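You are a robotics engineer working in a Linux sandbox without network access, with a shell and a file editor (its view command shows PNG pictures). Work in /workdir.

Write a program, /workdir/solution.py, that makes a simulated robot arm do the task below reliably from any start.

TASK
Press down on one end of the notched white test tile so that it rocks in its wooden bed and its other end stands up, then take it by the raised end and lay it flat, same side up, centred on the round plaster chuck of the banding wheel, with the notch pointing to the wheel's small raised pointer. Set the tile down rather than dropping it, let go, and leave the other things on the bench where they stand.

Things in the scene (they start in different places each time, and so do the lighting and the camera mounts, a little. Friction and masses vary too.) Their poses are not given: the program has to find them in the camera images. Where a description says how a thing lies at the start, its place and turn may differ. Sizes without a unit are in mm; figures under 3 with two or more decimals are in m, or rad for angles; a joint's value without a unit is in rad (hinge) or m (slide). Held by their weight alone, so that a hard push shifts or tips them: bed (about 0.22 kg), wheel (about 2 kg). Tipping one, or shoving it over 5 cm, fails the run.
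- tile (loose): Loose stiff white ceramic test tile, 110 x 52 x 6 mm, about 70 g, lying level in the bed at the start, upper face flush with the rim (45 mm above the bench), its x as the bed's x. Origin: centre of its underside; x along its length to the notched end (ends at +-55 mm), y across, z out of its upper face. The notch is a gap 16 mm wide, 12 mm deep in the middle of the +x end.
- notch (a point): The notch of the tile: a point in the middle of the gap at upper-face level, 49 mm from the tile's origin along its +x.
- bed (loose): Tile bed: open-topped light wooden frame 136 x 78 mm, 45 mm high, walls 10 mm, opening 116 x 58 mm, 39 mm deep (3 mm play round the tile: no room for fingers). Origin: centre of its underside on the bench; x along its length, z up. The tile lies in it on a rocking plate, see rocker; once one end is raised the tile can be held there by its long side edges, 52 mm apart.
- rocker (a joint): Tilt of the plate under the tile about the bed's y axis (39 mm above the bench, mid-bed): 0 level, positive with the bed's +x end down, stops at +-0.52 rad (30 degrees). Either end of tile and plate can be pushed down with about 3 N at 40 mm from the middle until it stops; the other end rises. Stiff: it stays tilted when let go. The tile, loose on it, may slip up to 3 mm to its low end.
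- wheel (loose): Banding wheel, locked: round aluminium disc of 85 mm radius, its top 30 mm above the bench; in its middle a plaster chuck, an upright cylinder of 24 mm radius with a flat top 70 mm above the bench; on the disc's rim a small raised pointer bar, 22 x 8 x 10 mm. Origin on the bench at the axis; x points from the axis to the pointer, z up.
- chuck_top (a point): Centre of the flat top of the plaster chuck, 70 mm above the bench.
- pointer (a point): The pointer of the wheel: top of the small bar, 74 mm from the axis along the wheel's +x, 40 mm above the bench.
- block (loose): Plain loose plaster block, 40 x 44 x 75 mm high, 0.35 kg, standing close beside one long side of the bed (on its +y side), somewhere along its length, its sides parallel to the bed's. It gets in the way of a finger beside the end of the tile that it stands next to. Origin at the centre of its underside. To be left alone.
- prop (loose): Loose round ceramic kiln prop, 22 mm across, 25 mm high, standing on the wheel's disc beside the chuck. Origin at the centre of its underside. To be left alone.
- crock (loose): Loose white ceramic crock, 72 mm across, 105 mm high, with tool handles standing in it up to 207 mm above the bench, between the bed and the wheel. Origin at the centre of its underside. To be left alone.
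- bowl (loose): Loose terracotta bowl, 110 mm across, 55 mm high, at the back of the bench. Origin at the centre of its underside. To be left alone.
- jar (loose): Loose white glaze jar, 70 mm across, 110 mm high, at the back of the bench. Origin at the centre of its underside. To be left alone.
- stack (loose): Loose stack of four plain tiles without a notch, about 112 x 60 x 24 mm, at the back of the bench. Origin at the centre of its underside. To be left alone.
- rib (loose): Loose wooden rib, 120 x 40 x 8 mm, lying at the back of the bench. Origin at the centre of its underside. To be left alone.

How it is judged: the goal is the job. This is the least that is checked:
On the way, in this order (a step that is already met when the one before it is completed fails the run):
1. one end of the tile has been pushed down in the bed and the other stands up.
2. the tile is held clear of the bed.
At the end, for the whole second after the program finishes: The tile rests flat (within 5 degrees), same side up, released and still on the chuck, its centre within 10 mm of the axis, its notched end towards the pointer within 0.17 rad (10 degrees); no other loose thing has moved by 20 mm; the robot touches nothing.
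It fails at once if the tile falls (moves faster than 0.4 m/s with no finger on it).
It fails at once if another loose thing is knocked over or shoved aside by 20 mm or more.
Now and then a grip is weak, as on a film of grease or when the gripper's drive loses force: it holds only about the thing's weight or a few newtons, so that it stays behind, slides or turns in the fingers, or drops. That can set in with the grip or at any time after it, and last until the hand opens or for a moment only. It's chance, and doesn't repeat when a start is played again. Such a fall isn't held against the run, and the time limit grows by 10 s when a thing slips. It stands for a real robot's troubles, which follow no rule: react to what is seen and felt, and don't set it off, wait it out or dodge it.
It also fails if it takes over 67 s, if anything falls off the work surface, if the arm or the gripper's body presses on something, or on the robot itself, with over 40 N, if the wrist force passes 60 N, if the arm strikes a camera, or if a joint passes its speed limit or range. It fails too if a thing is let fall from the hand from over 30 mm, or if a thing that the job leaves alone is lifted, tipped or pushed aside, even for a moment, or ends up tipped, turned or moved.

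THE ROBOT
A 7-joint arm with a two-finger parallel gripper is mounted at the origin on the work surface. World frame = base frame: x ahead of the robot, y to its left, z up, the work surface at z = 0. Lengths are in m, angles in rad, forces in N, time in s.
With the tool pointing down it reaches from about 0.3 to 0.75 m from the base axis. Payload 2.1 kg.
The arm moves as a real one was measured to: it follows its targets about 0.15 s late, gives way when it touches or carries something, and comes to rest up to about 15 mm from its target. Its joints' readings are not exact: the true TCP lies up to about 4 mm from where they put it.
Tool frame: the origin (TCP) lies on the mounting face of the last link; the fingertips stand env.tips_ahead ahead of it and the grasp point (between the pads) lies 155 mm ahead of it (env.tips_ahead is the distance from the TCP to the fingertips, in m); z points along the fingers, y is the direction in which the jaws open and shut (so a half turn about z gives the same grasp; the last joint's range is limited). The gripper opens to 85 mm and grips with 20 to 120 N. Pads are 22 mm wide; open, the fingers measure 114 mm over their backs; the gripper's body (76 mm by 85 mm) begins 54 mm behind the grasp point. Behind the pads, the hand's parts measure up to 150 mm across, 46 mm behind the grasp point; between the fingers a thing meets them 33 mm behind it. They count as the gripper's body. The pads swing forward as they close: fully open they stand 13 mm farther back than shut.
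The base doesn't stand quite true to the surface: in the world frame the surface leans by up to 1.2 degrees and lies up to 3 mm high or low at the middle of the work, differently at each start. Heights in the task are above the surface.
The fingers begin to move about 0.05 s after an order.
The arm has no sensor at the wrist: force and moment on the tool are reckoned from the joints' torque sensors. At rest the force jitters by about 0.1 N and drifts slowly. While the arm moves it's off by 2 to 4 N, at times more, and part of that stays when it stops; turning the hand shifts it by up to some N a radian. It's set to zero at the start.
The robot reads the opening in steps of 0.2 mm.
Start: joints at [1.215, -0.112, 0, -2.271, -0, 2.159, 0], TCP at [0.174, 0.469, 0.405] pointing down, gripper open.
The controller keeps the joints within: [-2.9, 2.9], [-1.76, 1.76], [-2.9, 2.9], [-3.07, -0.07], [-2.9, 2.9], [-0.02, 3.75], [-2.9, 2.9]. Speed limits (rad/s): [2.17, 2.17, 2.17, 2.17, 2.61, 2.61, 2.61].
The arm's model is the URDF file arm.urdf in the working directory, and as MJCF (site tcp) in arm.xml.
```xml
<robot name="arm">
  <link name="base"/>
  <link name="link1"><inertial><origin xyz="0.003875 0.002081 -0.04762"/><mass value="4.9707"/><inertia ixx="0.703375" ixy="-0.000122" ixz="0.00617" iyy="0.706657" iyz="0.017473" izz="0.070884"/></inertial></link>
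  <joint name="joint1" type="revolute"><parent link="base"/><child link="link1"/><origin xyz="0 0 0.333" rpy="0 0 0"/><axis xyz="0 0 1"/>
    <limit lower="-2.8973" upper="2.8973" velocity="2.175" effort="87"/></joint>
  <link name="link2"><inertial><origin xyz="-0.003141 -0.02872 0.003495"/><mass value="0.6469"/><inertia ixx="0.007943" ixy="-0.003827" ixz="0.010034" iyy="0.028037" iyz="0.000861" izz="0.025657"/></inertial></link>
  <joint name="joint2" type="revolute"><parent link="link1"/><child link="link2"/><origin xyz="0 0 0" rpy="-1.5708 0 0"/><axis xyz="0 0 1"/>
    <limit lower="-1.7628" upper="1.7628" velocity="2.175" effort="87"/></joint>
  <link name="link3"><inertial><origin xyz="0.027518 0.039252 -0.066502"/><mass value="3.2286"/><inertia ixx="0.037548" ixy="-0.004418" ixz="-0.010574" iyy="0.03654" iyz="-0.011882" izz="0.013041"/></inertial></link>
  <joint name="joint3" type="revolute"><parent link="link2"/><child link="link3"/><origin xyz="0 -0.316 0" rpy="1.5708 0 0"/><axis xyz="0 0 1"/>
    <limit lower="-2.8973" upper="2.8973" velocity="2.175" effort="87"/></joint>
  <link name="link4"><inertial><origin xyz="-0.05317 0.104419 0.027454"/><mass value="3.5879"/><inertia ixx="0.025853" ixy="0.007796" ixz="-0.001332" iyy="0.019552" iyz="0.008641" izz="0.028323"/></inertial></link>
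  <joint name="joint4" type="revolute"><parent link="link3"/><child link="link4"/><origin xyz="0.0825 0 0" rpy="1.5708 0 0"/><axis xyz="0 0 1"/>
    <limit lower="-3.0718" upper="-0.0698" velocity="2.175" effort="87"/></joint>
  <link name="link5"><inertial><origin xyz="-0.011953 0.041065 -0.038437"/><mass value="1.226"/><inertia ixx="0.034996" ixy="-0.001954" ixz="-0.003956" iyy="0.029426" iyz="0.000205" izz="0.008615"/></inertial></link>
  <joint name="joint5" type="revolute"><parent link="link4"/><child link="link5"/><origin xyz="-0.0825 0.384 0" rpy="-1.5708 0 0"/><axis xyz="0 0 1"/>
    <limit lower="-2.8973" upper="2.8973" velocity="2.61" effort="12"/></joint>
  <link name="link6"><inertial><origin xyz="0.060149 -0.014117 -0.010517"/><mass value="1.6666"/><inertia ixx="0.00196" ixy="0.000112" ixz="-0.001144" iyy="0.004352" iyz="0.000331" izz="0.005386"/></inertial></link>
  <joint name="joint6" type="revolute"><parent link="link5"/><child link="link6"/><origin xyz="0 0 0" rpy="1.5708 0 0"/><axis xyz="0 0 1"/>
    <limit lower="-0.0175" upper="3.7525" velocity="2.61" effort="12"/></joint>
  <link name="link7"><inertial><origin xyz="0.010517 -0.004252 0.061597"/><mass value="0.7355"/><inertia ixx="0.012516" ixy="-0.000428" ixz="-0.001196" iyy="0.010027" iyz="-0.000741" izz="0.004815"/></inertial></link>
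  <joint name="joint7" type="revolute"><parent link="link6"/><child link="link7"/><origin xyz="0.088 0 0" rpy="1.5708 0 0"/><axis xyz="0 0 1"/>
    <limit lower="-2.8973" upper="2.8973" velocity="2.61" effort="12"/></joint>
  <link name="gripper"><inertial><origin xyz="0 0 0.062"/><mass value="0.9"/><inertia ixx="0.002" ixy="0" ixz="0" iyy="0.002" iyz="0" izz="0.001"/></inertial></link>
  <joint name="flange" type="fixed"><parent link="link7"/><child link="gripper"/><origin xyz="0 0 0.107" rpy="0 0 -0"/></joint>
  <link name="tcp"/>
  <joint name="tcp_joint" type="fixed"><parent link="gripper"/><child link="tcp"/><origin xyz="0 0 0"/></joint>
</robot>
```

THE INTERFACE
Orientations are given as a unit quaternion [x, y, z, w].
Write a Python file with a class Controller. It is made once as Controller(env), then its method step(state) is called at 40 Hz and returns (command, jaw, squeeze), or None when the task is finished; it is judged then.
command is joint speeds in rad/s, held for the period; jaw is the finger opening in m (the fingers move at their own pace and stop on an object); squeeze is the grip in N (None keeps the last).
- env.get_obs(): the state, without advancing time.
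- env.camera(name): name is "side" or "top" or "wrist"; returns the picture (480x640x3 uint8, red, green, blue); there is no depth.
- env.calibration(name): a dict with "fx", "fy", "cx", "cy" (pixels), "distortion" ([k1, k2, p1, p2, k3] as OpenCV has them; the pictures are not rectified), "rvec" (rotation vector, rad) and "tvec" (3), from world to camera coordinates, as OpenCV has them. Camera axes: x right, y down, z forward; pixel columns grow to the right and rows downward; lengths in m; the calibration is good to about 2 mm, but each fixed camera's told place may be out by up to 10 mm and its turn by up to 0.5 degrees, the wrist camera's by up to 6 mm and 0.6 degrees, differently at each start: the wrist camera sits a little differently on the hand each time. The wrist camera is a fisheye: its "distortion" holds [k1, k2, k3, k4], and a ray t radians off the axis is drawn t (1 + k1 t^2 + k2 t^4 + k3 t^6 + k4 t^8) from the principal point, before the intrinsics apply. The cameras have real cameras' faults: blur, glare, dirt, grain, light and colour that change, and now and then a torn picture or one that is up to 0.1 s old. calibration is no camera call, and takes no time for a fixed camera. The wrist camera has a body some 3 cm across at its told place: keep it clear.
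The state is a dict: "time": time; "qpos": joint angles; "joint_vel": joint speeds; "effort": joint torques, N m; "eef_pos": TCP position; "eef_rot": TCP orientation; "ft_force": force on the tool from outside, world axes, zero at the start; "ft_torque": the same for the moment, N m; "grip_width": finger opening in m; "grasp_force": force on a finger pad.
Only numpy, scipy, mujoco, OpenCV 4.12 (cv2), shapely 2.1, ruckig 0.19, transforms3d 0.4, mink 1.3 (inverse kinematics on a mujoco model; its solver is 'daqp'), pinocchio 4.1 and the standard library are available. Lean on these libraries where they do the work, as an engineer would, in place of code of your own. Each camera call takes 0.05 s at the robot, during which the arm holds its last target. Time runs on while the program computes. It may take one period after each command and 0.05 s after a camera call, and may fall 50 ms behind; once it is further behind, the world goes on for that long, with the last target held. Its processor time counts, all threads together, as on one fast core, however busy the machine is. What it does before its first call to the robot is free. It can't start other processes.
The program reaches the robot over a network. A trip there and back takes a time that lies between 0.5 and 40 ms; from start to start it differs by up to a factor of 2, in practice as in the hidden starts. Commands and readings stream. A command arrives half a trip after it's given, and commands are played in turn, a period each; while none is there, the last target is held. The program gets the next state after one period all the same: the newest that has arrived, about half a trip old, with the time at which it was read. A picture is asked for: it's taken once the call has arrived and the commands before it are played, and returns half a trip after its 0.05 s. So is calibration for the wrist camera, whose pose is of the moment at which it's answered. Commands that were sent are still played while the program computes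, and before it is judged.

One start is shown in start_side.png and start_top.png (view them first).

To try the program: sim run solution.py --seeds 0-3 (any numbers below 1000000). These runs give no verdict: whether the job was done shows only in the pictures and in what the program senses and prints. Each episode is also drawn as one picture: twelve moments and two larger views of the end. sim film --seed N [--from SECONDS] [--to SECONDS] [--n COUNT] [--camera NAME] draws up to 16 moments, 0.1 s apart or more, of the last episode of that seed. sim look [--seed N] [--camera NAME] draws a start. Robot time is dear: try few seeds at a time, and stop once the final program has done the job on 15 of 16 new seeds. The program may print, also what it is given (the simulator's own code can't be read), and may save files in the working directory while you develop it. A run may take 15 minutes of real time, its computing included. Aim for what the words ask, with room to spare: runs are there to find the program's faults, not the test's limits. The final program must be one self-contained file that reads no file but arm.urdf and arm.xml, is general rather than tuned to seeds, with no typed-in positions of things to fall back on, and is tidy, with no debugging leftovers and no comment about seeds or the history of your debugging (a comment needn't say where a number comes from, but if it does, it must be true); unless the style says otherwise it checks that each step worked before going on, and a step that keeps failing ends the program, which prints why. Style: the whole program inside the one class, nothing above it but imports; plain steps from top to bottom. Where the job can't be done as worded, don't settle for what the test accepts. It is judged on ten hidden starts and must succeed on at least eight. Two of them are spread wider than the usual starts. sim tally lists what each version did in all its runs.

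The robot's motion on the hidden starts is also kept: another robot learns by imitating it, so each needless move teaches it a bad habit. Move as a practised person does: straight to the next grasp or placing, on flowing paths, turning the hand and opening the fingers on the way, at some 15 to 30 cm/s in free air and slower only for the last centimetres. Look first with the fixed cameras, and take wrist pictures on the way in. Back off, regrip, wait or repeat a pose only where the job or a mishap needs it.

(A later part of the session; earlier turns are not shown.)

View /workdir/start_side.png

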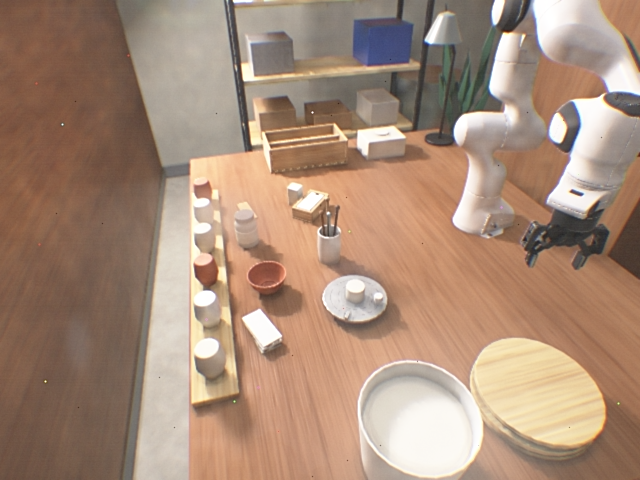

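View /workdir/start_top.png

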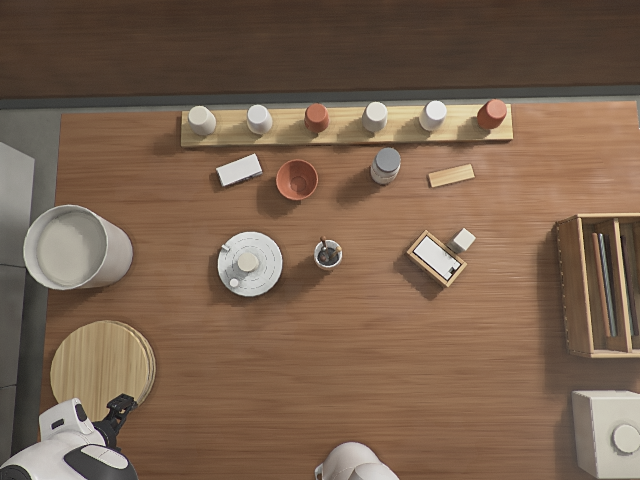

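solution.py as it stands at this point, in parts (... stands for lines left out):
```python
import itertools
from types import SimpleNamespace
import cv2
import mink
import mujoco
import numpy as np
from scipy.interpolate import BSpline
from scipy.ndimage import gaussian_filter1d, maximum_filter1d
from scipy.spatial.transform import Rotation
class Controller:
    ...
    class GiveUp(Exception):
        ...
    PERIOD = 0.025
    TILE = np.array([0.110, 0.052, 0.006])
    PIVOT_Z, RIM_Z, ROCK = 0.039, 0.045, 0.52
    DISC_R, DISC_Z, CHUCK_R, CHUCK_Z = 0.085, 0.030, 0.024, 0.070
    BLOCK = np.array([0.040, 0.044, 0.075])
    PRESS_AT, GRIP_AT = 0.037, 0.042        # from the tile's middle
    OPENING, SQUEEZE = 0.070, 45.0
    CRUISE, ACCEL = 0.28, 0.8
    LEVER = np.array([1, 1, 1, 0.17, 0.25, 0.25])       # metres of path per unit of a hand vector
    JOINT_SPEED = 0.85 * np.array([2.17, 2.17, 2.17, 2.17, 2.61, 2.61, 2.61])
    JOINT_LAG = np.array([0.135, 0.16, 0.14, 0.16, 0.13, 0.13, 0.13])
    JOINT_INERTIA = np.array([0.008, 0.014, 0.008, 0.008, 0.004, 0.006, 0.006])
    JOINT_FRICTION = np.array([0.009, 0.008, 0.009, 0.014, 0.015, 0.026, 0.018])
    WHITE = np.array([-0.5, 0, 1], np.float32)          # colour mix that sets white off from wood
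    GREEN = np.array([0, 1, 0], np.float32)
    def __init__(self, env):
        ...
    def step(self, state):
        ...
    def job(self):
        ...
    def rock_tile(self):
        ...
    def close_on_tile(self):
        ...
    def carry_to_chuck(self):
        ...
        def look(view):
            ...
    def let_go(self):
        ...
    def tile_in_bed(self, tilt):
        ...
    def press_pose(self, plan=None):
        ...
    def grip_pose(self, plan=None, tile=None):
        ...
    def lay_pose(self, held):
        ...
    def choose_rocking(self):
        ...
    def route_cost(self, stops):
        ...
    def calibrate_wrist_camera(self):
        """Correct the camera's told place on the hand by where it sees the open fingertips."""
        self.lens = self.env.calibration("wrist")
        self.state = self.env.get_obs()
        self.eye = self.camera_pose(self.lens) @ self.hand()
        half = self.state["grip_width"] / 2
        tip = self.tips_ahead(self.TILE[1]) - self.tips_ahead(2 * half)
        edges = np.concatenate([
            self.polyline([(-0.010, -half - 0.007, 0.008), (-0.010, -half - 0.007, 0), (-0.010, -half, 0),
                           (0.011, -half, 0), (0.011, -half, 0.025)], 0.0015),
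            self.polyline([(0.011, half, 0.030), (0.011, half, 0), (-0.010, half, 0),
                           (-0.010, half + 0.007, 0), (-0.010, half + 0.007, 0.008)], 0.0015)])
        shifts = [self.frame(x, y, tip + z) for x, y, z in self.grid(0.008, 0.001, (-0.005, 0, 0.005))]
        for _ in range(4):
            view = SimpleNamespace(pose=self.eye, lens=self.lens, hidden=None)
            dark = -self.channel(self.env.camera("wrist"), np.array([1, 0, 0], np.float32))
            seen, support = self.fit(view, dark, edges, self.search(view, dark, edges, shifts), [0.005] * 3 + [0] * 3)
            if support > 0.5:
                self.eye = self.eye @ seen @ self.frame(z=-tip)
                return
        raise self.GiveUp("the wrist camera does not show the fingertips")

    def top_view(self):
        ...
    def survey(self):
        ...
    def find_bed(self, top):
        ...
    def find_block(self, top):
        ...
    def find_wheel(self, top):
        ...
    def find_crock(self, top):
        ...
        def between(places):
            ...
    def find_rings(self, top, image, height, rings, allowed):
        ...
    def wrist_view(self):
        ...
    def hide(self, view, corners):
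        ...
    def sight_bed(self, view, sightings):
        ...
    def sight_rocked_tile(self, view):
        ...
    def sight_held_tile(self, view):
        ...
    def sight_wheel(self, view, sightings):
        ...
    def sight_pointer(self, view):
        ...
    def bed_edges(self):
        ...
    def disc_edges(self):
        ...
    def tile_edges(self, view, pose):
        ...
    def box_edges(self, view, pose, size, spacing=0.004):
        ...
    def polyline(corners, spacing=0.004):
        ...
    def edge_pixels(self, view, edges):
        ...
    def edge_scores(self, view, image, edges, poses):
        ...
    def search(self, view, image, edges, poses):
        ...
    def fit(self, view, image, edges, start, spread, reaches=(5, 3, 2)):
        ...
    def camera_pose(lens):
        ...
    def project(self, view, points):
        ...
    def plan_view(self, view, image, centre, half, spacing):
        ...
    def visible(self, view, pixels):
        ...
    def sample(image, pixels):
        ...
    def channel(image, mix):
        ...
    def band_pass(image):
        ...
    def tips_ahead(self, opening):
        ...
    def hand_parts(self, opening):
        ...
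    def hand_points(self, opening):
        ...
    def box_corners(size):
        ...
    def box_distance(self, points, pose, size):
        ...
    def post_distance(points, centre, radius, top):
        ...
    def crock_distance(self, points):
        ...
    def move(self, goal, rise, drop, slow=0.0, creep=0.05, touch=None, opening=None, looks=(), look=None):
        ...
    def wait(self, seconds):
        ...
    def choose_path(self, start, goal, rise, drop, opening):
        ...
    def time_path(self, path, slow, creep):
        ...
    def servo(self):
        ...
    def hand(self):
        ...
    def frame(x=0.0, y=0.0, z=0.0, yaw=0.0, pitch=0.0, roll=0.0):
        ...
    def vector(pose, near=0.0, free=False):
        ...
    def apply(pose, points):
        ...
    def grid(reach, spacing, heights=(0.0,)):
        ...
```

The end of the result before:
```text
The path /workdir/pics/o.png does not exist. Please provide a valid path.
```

```bash
cd /workdir; sed -i 's/dark = -self.channel/red = self.channel/; s/self.fit(view, dark, edges, self.search(view, dark, edges, shifts)/self.fit(view, red, edges, self.search(view, red, edges, shifts)/' solution.py; python dev/off.py 0
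```

View /workdir/pics/o.png

```text
0 [-0.044  0.078] [0.624 5.202 6.155 4.775] ptr 8.1 3.4 [0.486 0.01 ] 1 3 0 0.26 4.4 [0.02 0.17 0.01]
1 [0.024 0.072] [6.436 4.676 1.051 5.39 ] ptr 6.0 1.6 [ 0.624 -0.03 ] -1 3 0 -0.26 4.5 [0.02 0.18 0.01]
2 [0.014 0.072] [1.325 4.984 6.718 3.967] ptr 4.6 1.5 [0.536 0.03 ] -1 3 0 -0.26 0.9 [0.02 0.17 0.01]
3 [0.006 0.076] [5.588 4.438 0.681 5.26 ] ptr 6.4 1.6 [ 0.51  -0.032] -1 0 0 -0.39 5.7 [0.02 0.16 0.01]
4 [0.022 0.078] [0.51  4.672 5.179 3.874] ptr 2.9 1.3 [0.58  0.026] -1 3 0 -0.26 1.4 [0.02 0.17 0.01]
5 [0.044 0.076] [1.806 5.335 6.215 4.961] ptr 9.2 1.4 [0.558 0.004] -1 3 0 -0.26 2.2 [0.02 0.18 0.01]
6 [0.046 0.08 ] [0.761 5.041 5.368 4.315] ptr 3.8 1.4 [0.538 0.   ] -1 3 0 -0.13 6.0 [0.02 0.17 0.01]
7 [-0.002  0.078] [1.793 5.315 5.129 4.651] ptr 5.6 1.3 [ 0.49 -0.04] -1 3 0 -0.52 3.6 [0.02 0.18 0.02]
8 [-0.028  0.078] [6.166 4.192 0.511 4.888] ptr 6.3 1.7 [ 0.644 -0.028] 1 0 0 0.26 3.2 [0.02 0.16 0.01]
9 [0.028 0.078] [7.398 4.688 1.246 5.333] ptr 6.5 2.1 [ 0.546 -0.032] -1 0 0 -0.26 2.9 [0.02 0.16 0.01]
10 [0.02  0.078] [0.891 5.342 6.834 4.226] ptr 8.5 1.6 [0.564 0.044] -1 0 0.26 -0.26 10.9 [0.02 0.17 0.01]
11 [-0.022  0.068] [0.759 5.439 7.189 4.952] ptr 7.7 0.0 [ 0.62  -0.048] 1 3 0 0.26 3.1 [0.02 0.18 0.01]
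12 [-0.018  0.076] [0.77  5.275 7.064 4.603] ptr 7.0 1.4 [0.558 0.008] 1 3 0 0.26 2.0 [0.02 0.21 0.01]
13 [-0.004  0.078] [0.667 5.002 5.491 4.405] ptr 6.1 1.4 [0.504 0.004] -1 3 0 -0.26 3.0 [0.02 0.2  0.02]
14 [0.024 0.074] [4.631 4.38  0.776 5.171] ptr 4.5 2.1 [ 0.596 -0.008] -1 3 0 -0.26 3.0 [0.03 0.19 0.01]
15 [0.038 0.068] [1.061 5.206 7.992 4.362] ptr 8.7 4.4 [ 0.678 -0.026] -1 3 0 -0.26 2.9 [0.02 0.2  0.01]
16 [0.016 0.078] [1.265 5.335 6.3   4.411] ptr 4.7 1.1 [ 0.592 -0.056] -1 3 0 -0.26 5.2 [0.03 0.19 0.01]
17 [0.044 0.078] [0.907 5.23  6.055 4.371] ptr 6.4 3.1 [ 0.542 -0.032] -1 0 0 -0.26 5.2 [0.03 0.2  0.01]
18 [0.038 0.08 ] [0.876 5.371 6.743 4.873] ptr 7.8 2.9 [ 0.512 -0.024] -1 3 0 -0.52 8.5 [0.02 0.19 0.01]
19 [0.01  0.078] [0.737 4.971 4.44  4.266] ptr 7.6 2.5 [ 0.45  -0.004] -1 0 0 -0.26 8.6 [0.03 0.2  0.01]
20 [-0.04   0.064] [6.391 4.399 1.247 5.29 ] ptr 10.3 1.8 [ 0.568 -0.026] 1 0 0 0.26 4.1 [0.02 0.19 0.01]
21 [-0.026  0.08 ] [0.825 5.14  5.505 4.238] ptr 5.7 2.1 [0.566 0.02 ] 1 3 0 0.26 2.3 [0.02 0.19 0.01]
22 [-0.016  0.07 ] [5.371 4.183 0.923 5.12 ] ptr 7.3 1.5 [ 0.536 -0.02 ] 1 0 0 0.26 1.4 [0.03 0.2  0.01]
23 [-0.002  0.072] [0.54  4.961 5.165 4.199] ptr 5.7 1.3 [0.506 0.022] 1 3 0 0.52 3.6 [0.02 0.21 0.03]
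24 [-0.042  0.074] [6.067 4.353 0.67  5.147] ptr 5.5 1.5 [ 0.56  -0.048] 1 0 0 0.13 7.8 [0.03 0.22 0.01]
25 [0.028 0.07 ] [2.212 5.21  5.714 4.346] ptr 4.0 1.6 [0.544 0.004] -1 3 0.26 -0.39 9.9 [0.03 0.24 0.02]
26 [0.004 0.07 ] [7.04  4.431 0.878 5.074] ptr 6.5 1.7 [0.528 0.028] -1 3 0 -0.13 10.3 [0.03 0.24 0.01]
27 [0.038 0.072] [0.714 5.129 5.97  4.506] ptr 4.5 1.8 [ 0.492 -0.1  ] -1 3 0 -0.26 1.6 [0.03 0.22 0.01]
28 [-0.038  0.078] [0.565 4.788 6.069 3.987] ptr 6.6 1.7 [ 0.474 -0.006] 1 3 0 0.26 3.1 [0.03 0.23 0.01]
29 [0.03  0.078] [0.829 5.086 5.778 4.47 ] ptr 7.3 3.4 [ 0.634 -0.02 ] -1 0 0 -0.26 5.0 [0.03 0.23 0.01]
30 [-0.008  0.074] [8.167 4.435 2.687 5.303] ptr 8.3 1.4 [0.49  0.048] 1 0 0 0.52 31.4 [0.03 0.23 0.02]
31 [-0.022  0.068] [1.154 5.25  6.87  4.382] ptr 4.0 1.1 [ 0.626 -0.01 ] 1 0 0 0.26 3.2 [0.03 0.24 0.01]
32 [0.038 0.074] [1.046 5.061 4.326 4.625] ptr 7.2 1.6 [ 0.626 -0.006] -1 3 0 -0.13 5.1 [0.03 0.23 0.01]
33 [-0.012  0.074] [1.4   5.12  4.944 4.311] ptr 7.8 2.6 [ 0.558 -0.044] 1 0 0.26 0.26 4.9 [0.03 0.25 0.01]
34 [-0.024  0.078] [5.378 4.146 0.514 4.867] ptr 5.9 1.6 [ 0.486 -0.002] 1 3 0.26 0.26 6.9 [0.03 0.24 0.01]
35 [-0.018  0.072] [3.305 4.391 0.786 5.214] ptr 6.0 1.5 [0.56  0.008] 1 3 0 0.26 3.3 [0.03 0.23 0.01]
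36 [0.04  0.074] [0.678 5.351 6.787 4.372] ptr 15.9 1.9 [0.634 0.016] -1 3 0.26 -0.13 5.2 [0.03 0.21 0.01]
37 [-0.032  0.076] [6.611 4.88  1.474 5.404] ptr 9.5 3.1 [ 0.568 -0.05 ] 1 3 0 0.26 6.7 [0.03 0.21 0.01]
38 [0.014 0.072] [7.132 4.341 1.082 5.056] ptr 6.6 2.3 [ 0.604 -0.06 ] -1 3 0 -0.13 5.7 [0.03 0.23 0.01]
39 [-0.022  0.072] [0.783 5.196 3.67  4.486] ptr 1.8 1.7 [ 0.584 -0.024] 1 3 0.26 0.13 27.0 [0.03 0.22 0.01]
40 [-0.042  0.068] [0.768 5.108 5.38  4.279] ptr 4.8 1.8 [0.466 0.004] 1 3 0 0.26 4.1 [0.02 0.22 0.01]
41 [-0.008  0.074] [5.632 4.533 0.588 5.257] ptr 11.7 2.6 [0.524 0.03 ] 1 0 0 0.13 3.0 [0.02 0.22 0.01]
42 [0.032 0.074] [7.657 4.601 0.666 5.308] ptr 10.1 4.3 [0.586 0.01 ] -1 0 0 -0.26 1.9 [0.03 0.23 0.02]
43 [-0.02   0.072] [5.523 3.918 0.489 4.968] ptr 3.7 3.2 [ 0.54  -0.028] 1 0 0 0.26 4.5 [0.03 0.24 0.01]
44 [0.038 0.076] [6.931 4.447 0.773 5.134] ptr 5.7 1.9 [ 0.528 -0.002] -1 3 0 -0.13 7.8 [0.03 0.24 0.01]
45 [0.002 0.08 ] [7.582 4.354 0.892 5.154] ptr 6.3 4.2 [ 0.5   -0.036] -1 3 0 -0.26 3.8 [0.03 0.25 0.03]
46 [-0.038  0.076] [5.613 4.47  0.57  4.968] ptr 7.1 1.3 [0.514 0.022] 1 0 0 0.26 1.4 [0.03 0.23 0.01]
47 [0.028 0.076] [0.591 5.047 4.385 4.232] ptr 5.1 2.4 [ 0.596 -0.032] -1 3 0 -0.26 2.1 [0.02 0.23 0.01]
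48 [-0.008  0.072] [6.302 4.426 0.737 5.158] ptr 5.7 2.6 [ 0.522 -0.048] 1 0 0 0.26 1.3 [0.02 0.23 0.01]
49 [0.022 0.078] [6.154 4.33  0.818 5.065] ptr 5.2 2.4 [0.588 0.01 ] -1 0 0 -0.26 7.3 [0.03 0.22 0.02]
50 [-0.034  0.07 ] [6.43  3.962 0.449 5.071] ptr 3.2 1.4 [ 0.53  -0.014] 1 0 0 0.26 4.4 [0.02 0.2  0.01]
51 [0.022 0.072] [0.579 4.901 3.96  4.153] ptr 8.4 2.1 [ 0.616 -0.038] -1 3 0 -0.26 3.3 [0.03 0.2  0.01]
52 [-0.042  0.078] [0.706 4.846 5.139 3.907] ptr 9.2 1.6 [0.576 0.048] 1 3 0 0.26 2.8 [0.03 0.22 0.02]
53 [0.008 0.074] [5.094 4.507 1.994 5.294] ptr 7.1 1.6 [ 0.594 -0.032] -1 3 0 -0.52 26.1 [0.03 0.22 0.01]
54 [-0.03   0.076] [7.361 4.776 1.22  5.291] ptr 8.5 2.5 [0.634 0.04 ] 1 0 0 0.26 5.7 [0.03 0.23 0.01]
55 [-0.012  0.07 ] [0.806 5.199 5.716 4.379] ptr 8.3 2.4 [0.552 0.022] 1 3 0.26 0.26 3.7 [0.03 0.23 0.01]
56 [-0.04   0.076] [8.309 5.057 0.878 5.397] ptr 5.3 1.8 [ 0.554 -0.002] 1 0 0 0.26 0.4 [0.03 0.23 0.02]
57 [0.044 0.074] [0.961 5.321 5.913 4.446] ptr 9.7 1.6 [0.52  0.016] -1 0 0.26 -0.26 6.4 [0.03 0.22 0.01]
58 [-0.004  0.074] [0.659 5.149 4.91  4.597] ptr 4.5 1.3 [ 0.586 -0.022] 1 3 0 0.52 2.6 [0.03 0.19 0.02]
59 [0.002 0.076] [0.77  4.953 5.286 4.503] ptr 5.4 1.7 [ 0.496 -0.006] 1 0 0 0.52 7.8 [0.02 0.19 0.02]
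60 [0.024 0.076] [4.217 4.289 0.867 5.014] ptr 10.2 1.3 [0.568 0.032] -1 3 0 -0.26 1.3 [0.02 0.19 0.01]
61 [0.014 0.068] [5.371 4.13  0.56  4.984] ptr 6.8 1.3 [ 0.646 -0.002] -1 0 0.26 -0.26 3.5 [0.02 0.19 0.01]
62 [-0.012  0.068] [0.886 5.05  5.681 4.594] ptr 6.1 1.3 [ 0.612 -0.024] 1 3 0 0.26 4.7 [0.02 0.2  0.01]
63 [-0.012  0.07 ] [7.581 4.72  1.239 5.414] ptr 5.6 3.2 [ 0.574 -0.014] 1 0 0 0.26 2.6 [0.02 0.2  0.01]
64 [-0.036  0.08 ] [1.331 5.423 7.095 4.736] ptr 5.6 2.1 [ 0.556 -0.002] 1 0 0 0.26 4.3 [0.02 0.18 0.01]
65 [0.    0.076] [1.198 5.078 5.285 3.903] ptr 4.7 1.4 [0.582 0.028] -1 3 0 -0.52 2.3 [0.02 0.18 0.02]
66 [0.02 0.07] [6.237 4.092 0.678 5.103] ptr 7.2 1.6 [ 0.504 -0.054] -1 0 0.26 -0.26 3.4 [0.02 0.19 0.01]
67 [0.03  0.078] [0.933 4.84  4.379 4.016] ptr 5.5 1.2 [ 0.55  -0.042] -1 3 0 -0.26 1.0 [0.02 0.18 0.01]
68 [0.006 0.072] [5.933 4.135 0.574 4.895] ptr 7.3 2.1 [ 0.548 -0.068] -1 0 0 -0.39 2.9 [0.02 0.19 0.01]
69 [0.022 0.068] [5.866 4.296 1.233 4.898] ptr 5.4 1.7 [0.492 0.008] -1 0 0 -0.13 10.5 [0.02 0.2  0.01]
70 [-0.04  0.07] [6.094 4.373 0.849 5.067] ptr 19.4 1.5 [0.49  0.014] 1 3 0 0.26 3.2 [0.02 0.2  0.01]
71 [0.018 0.078] [5.311 4.226 0.611 4.869] ptr 5.2 2.4 [ 0.518 -0.02 ] -1 0 0 -0.26 4.6 [0.02 0.2  0.01]
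```

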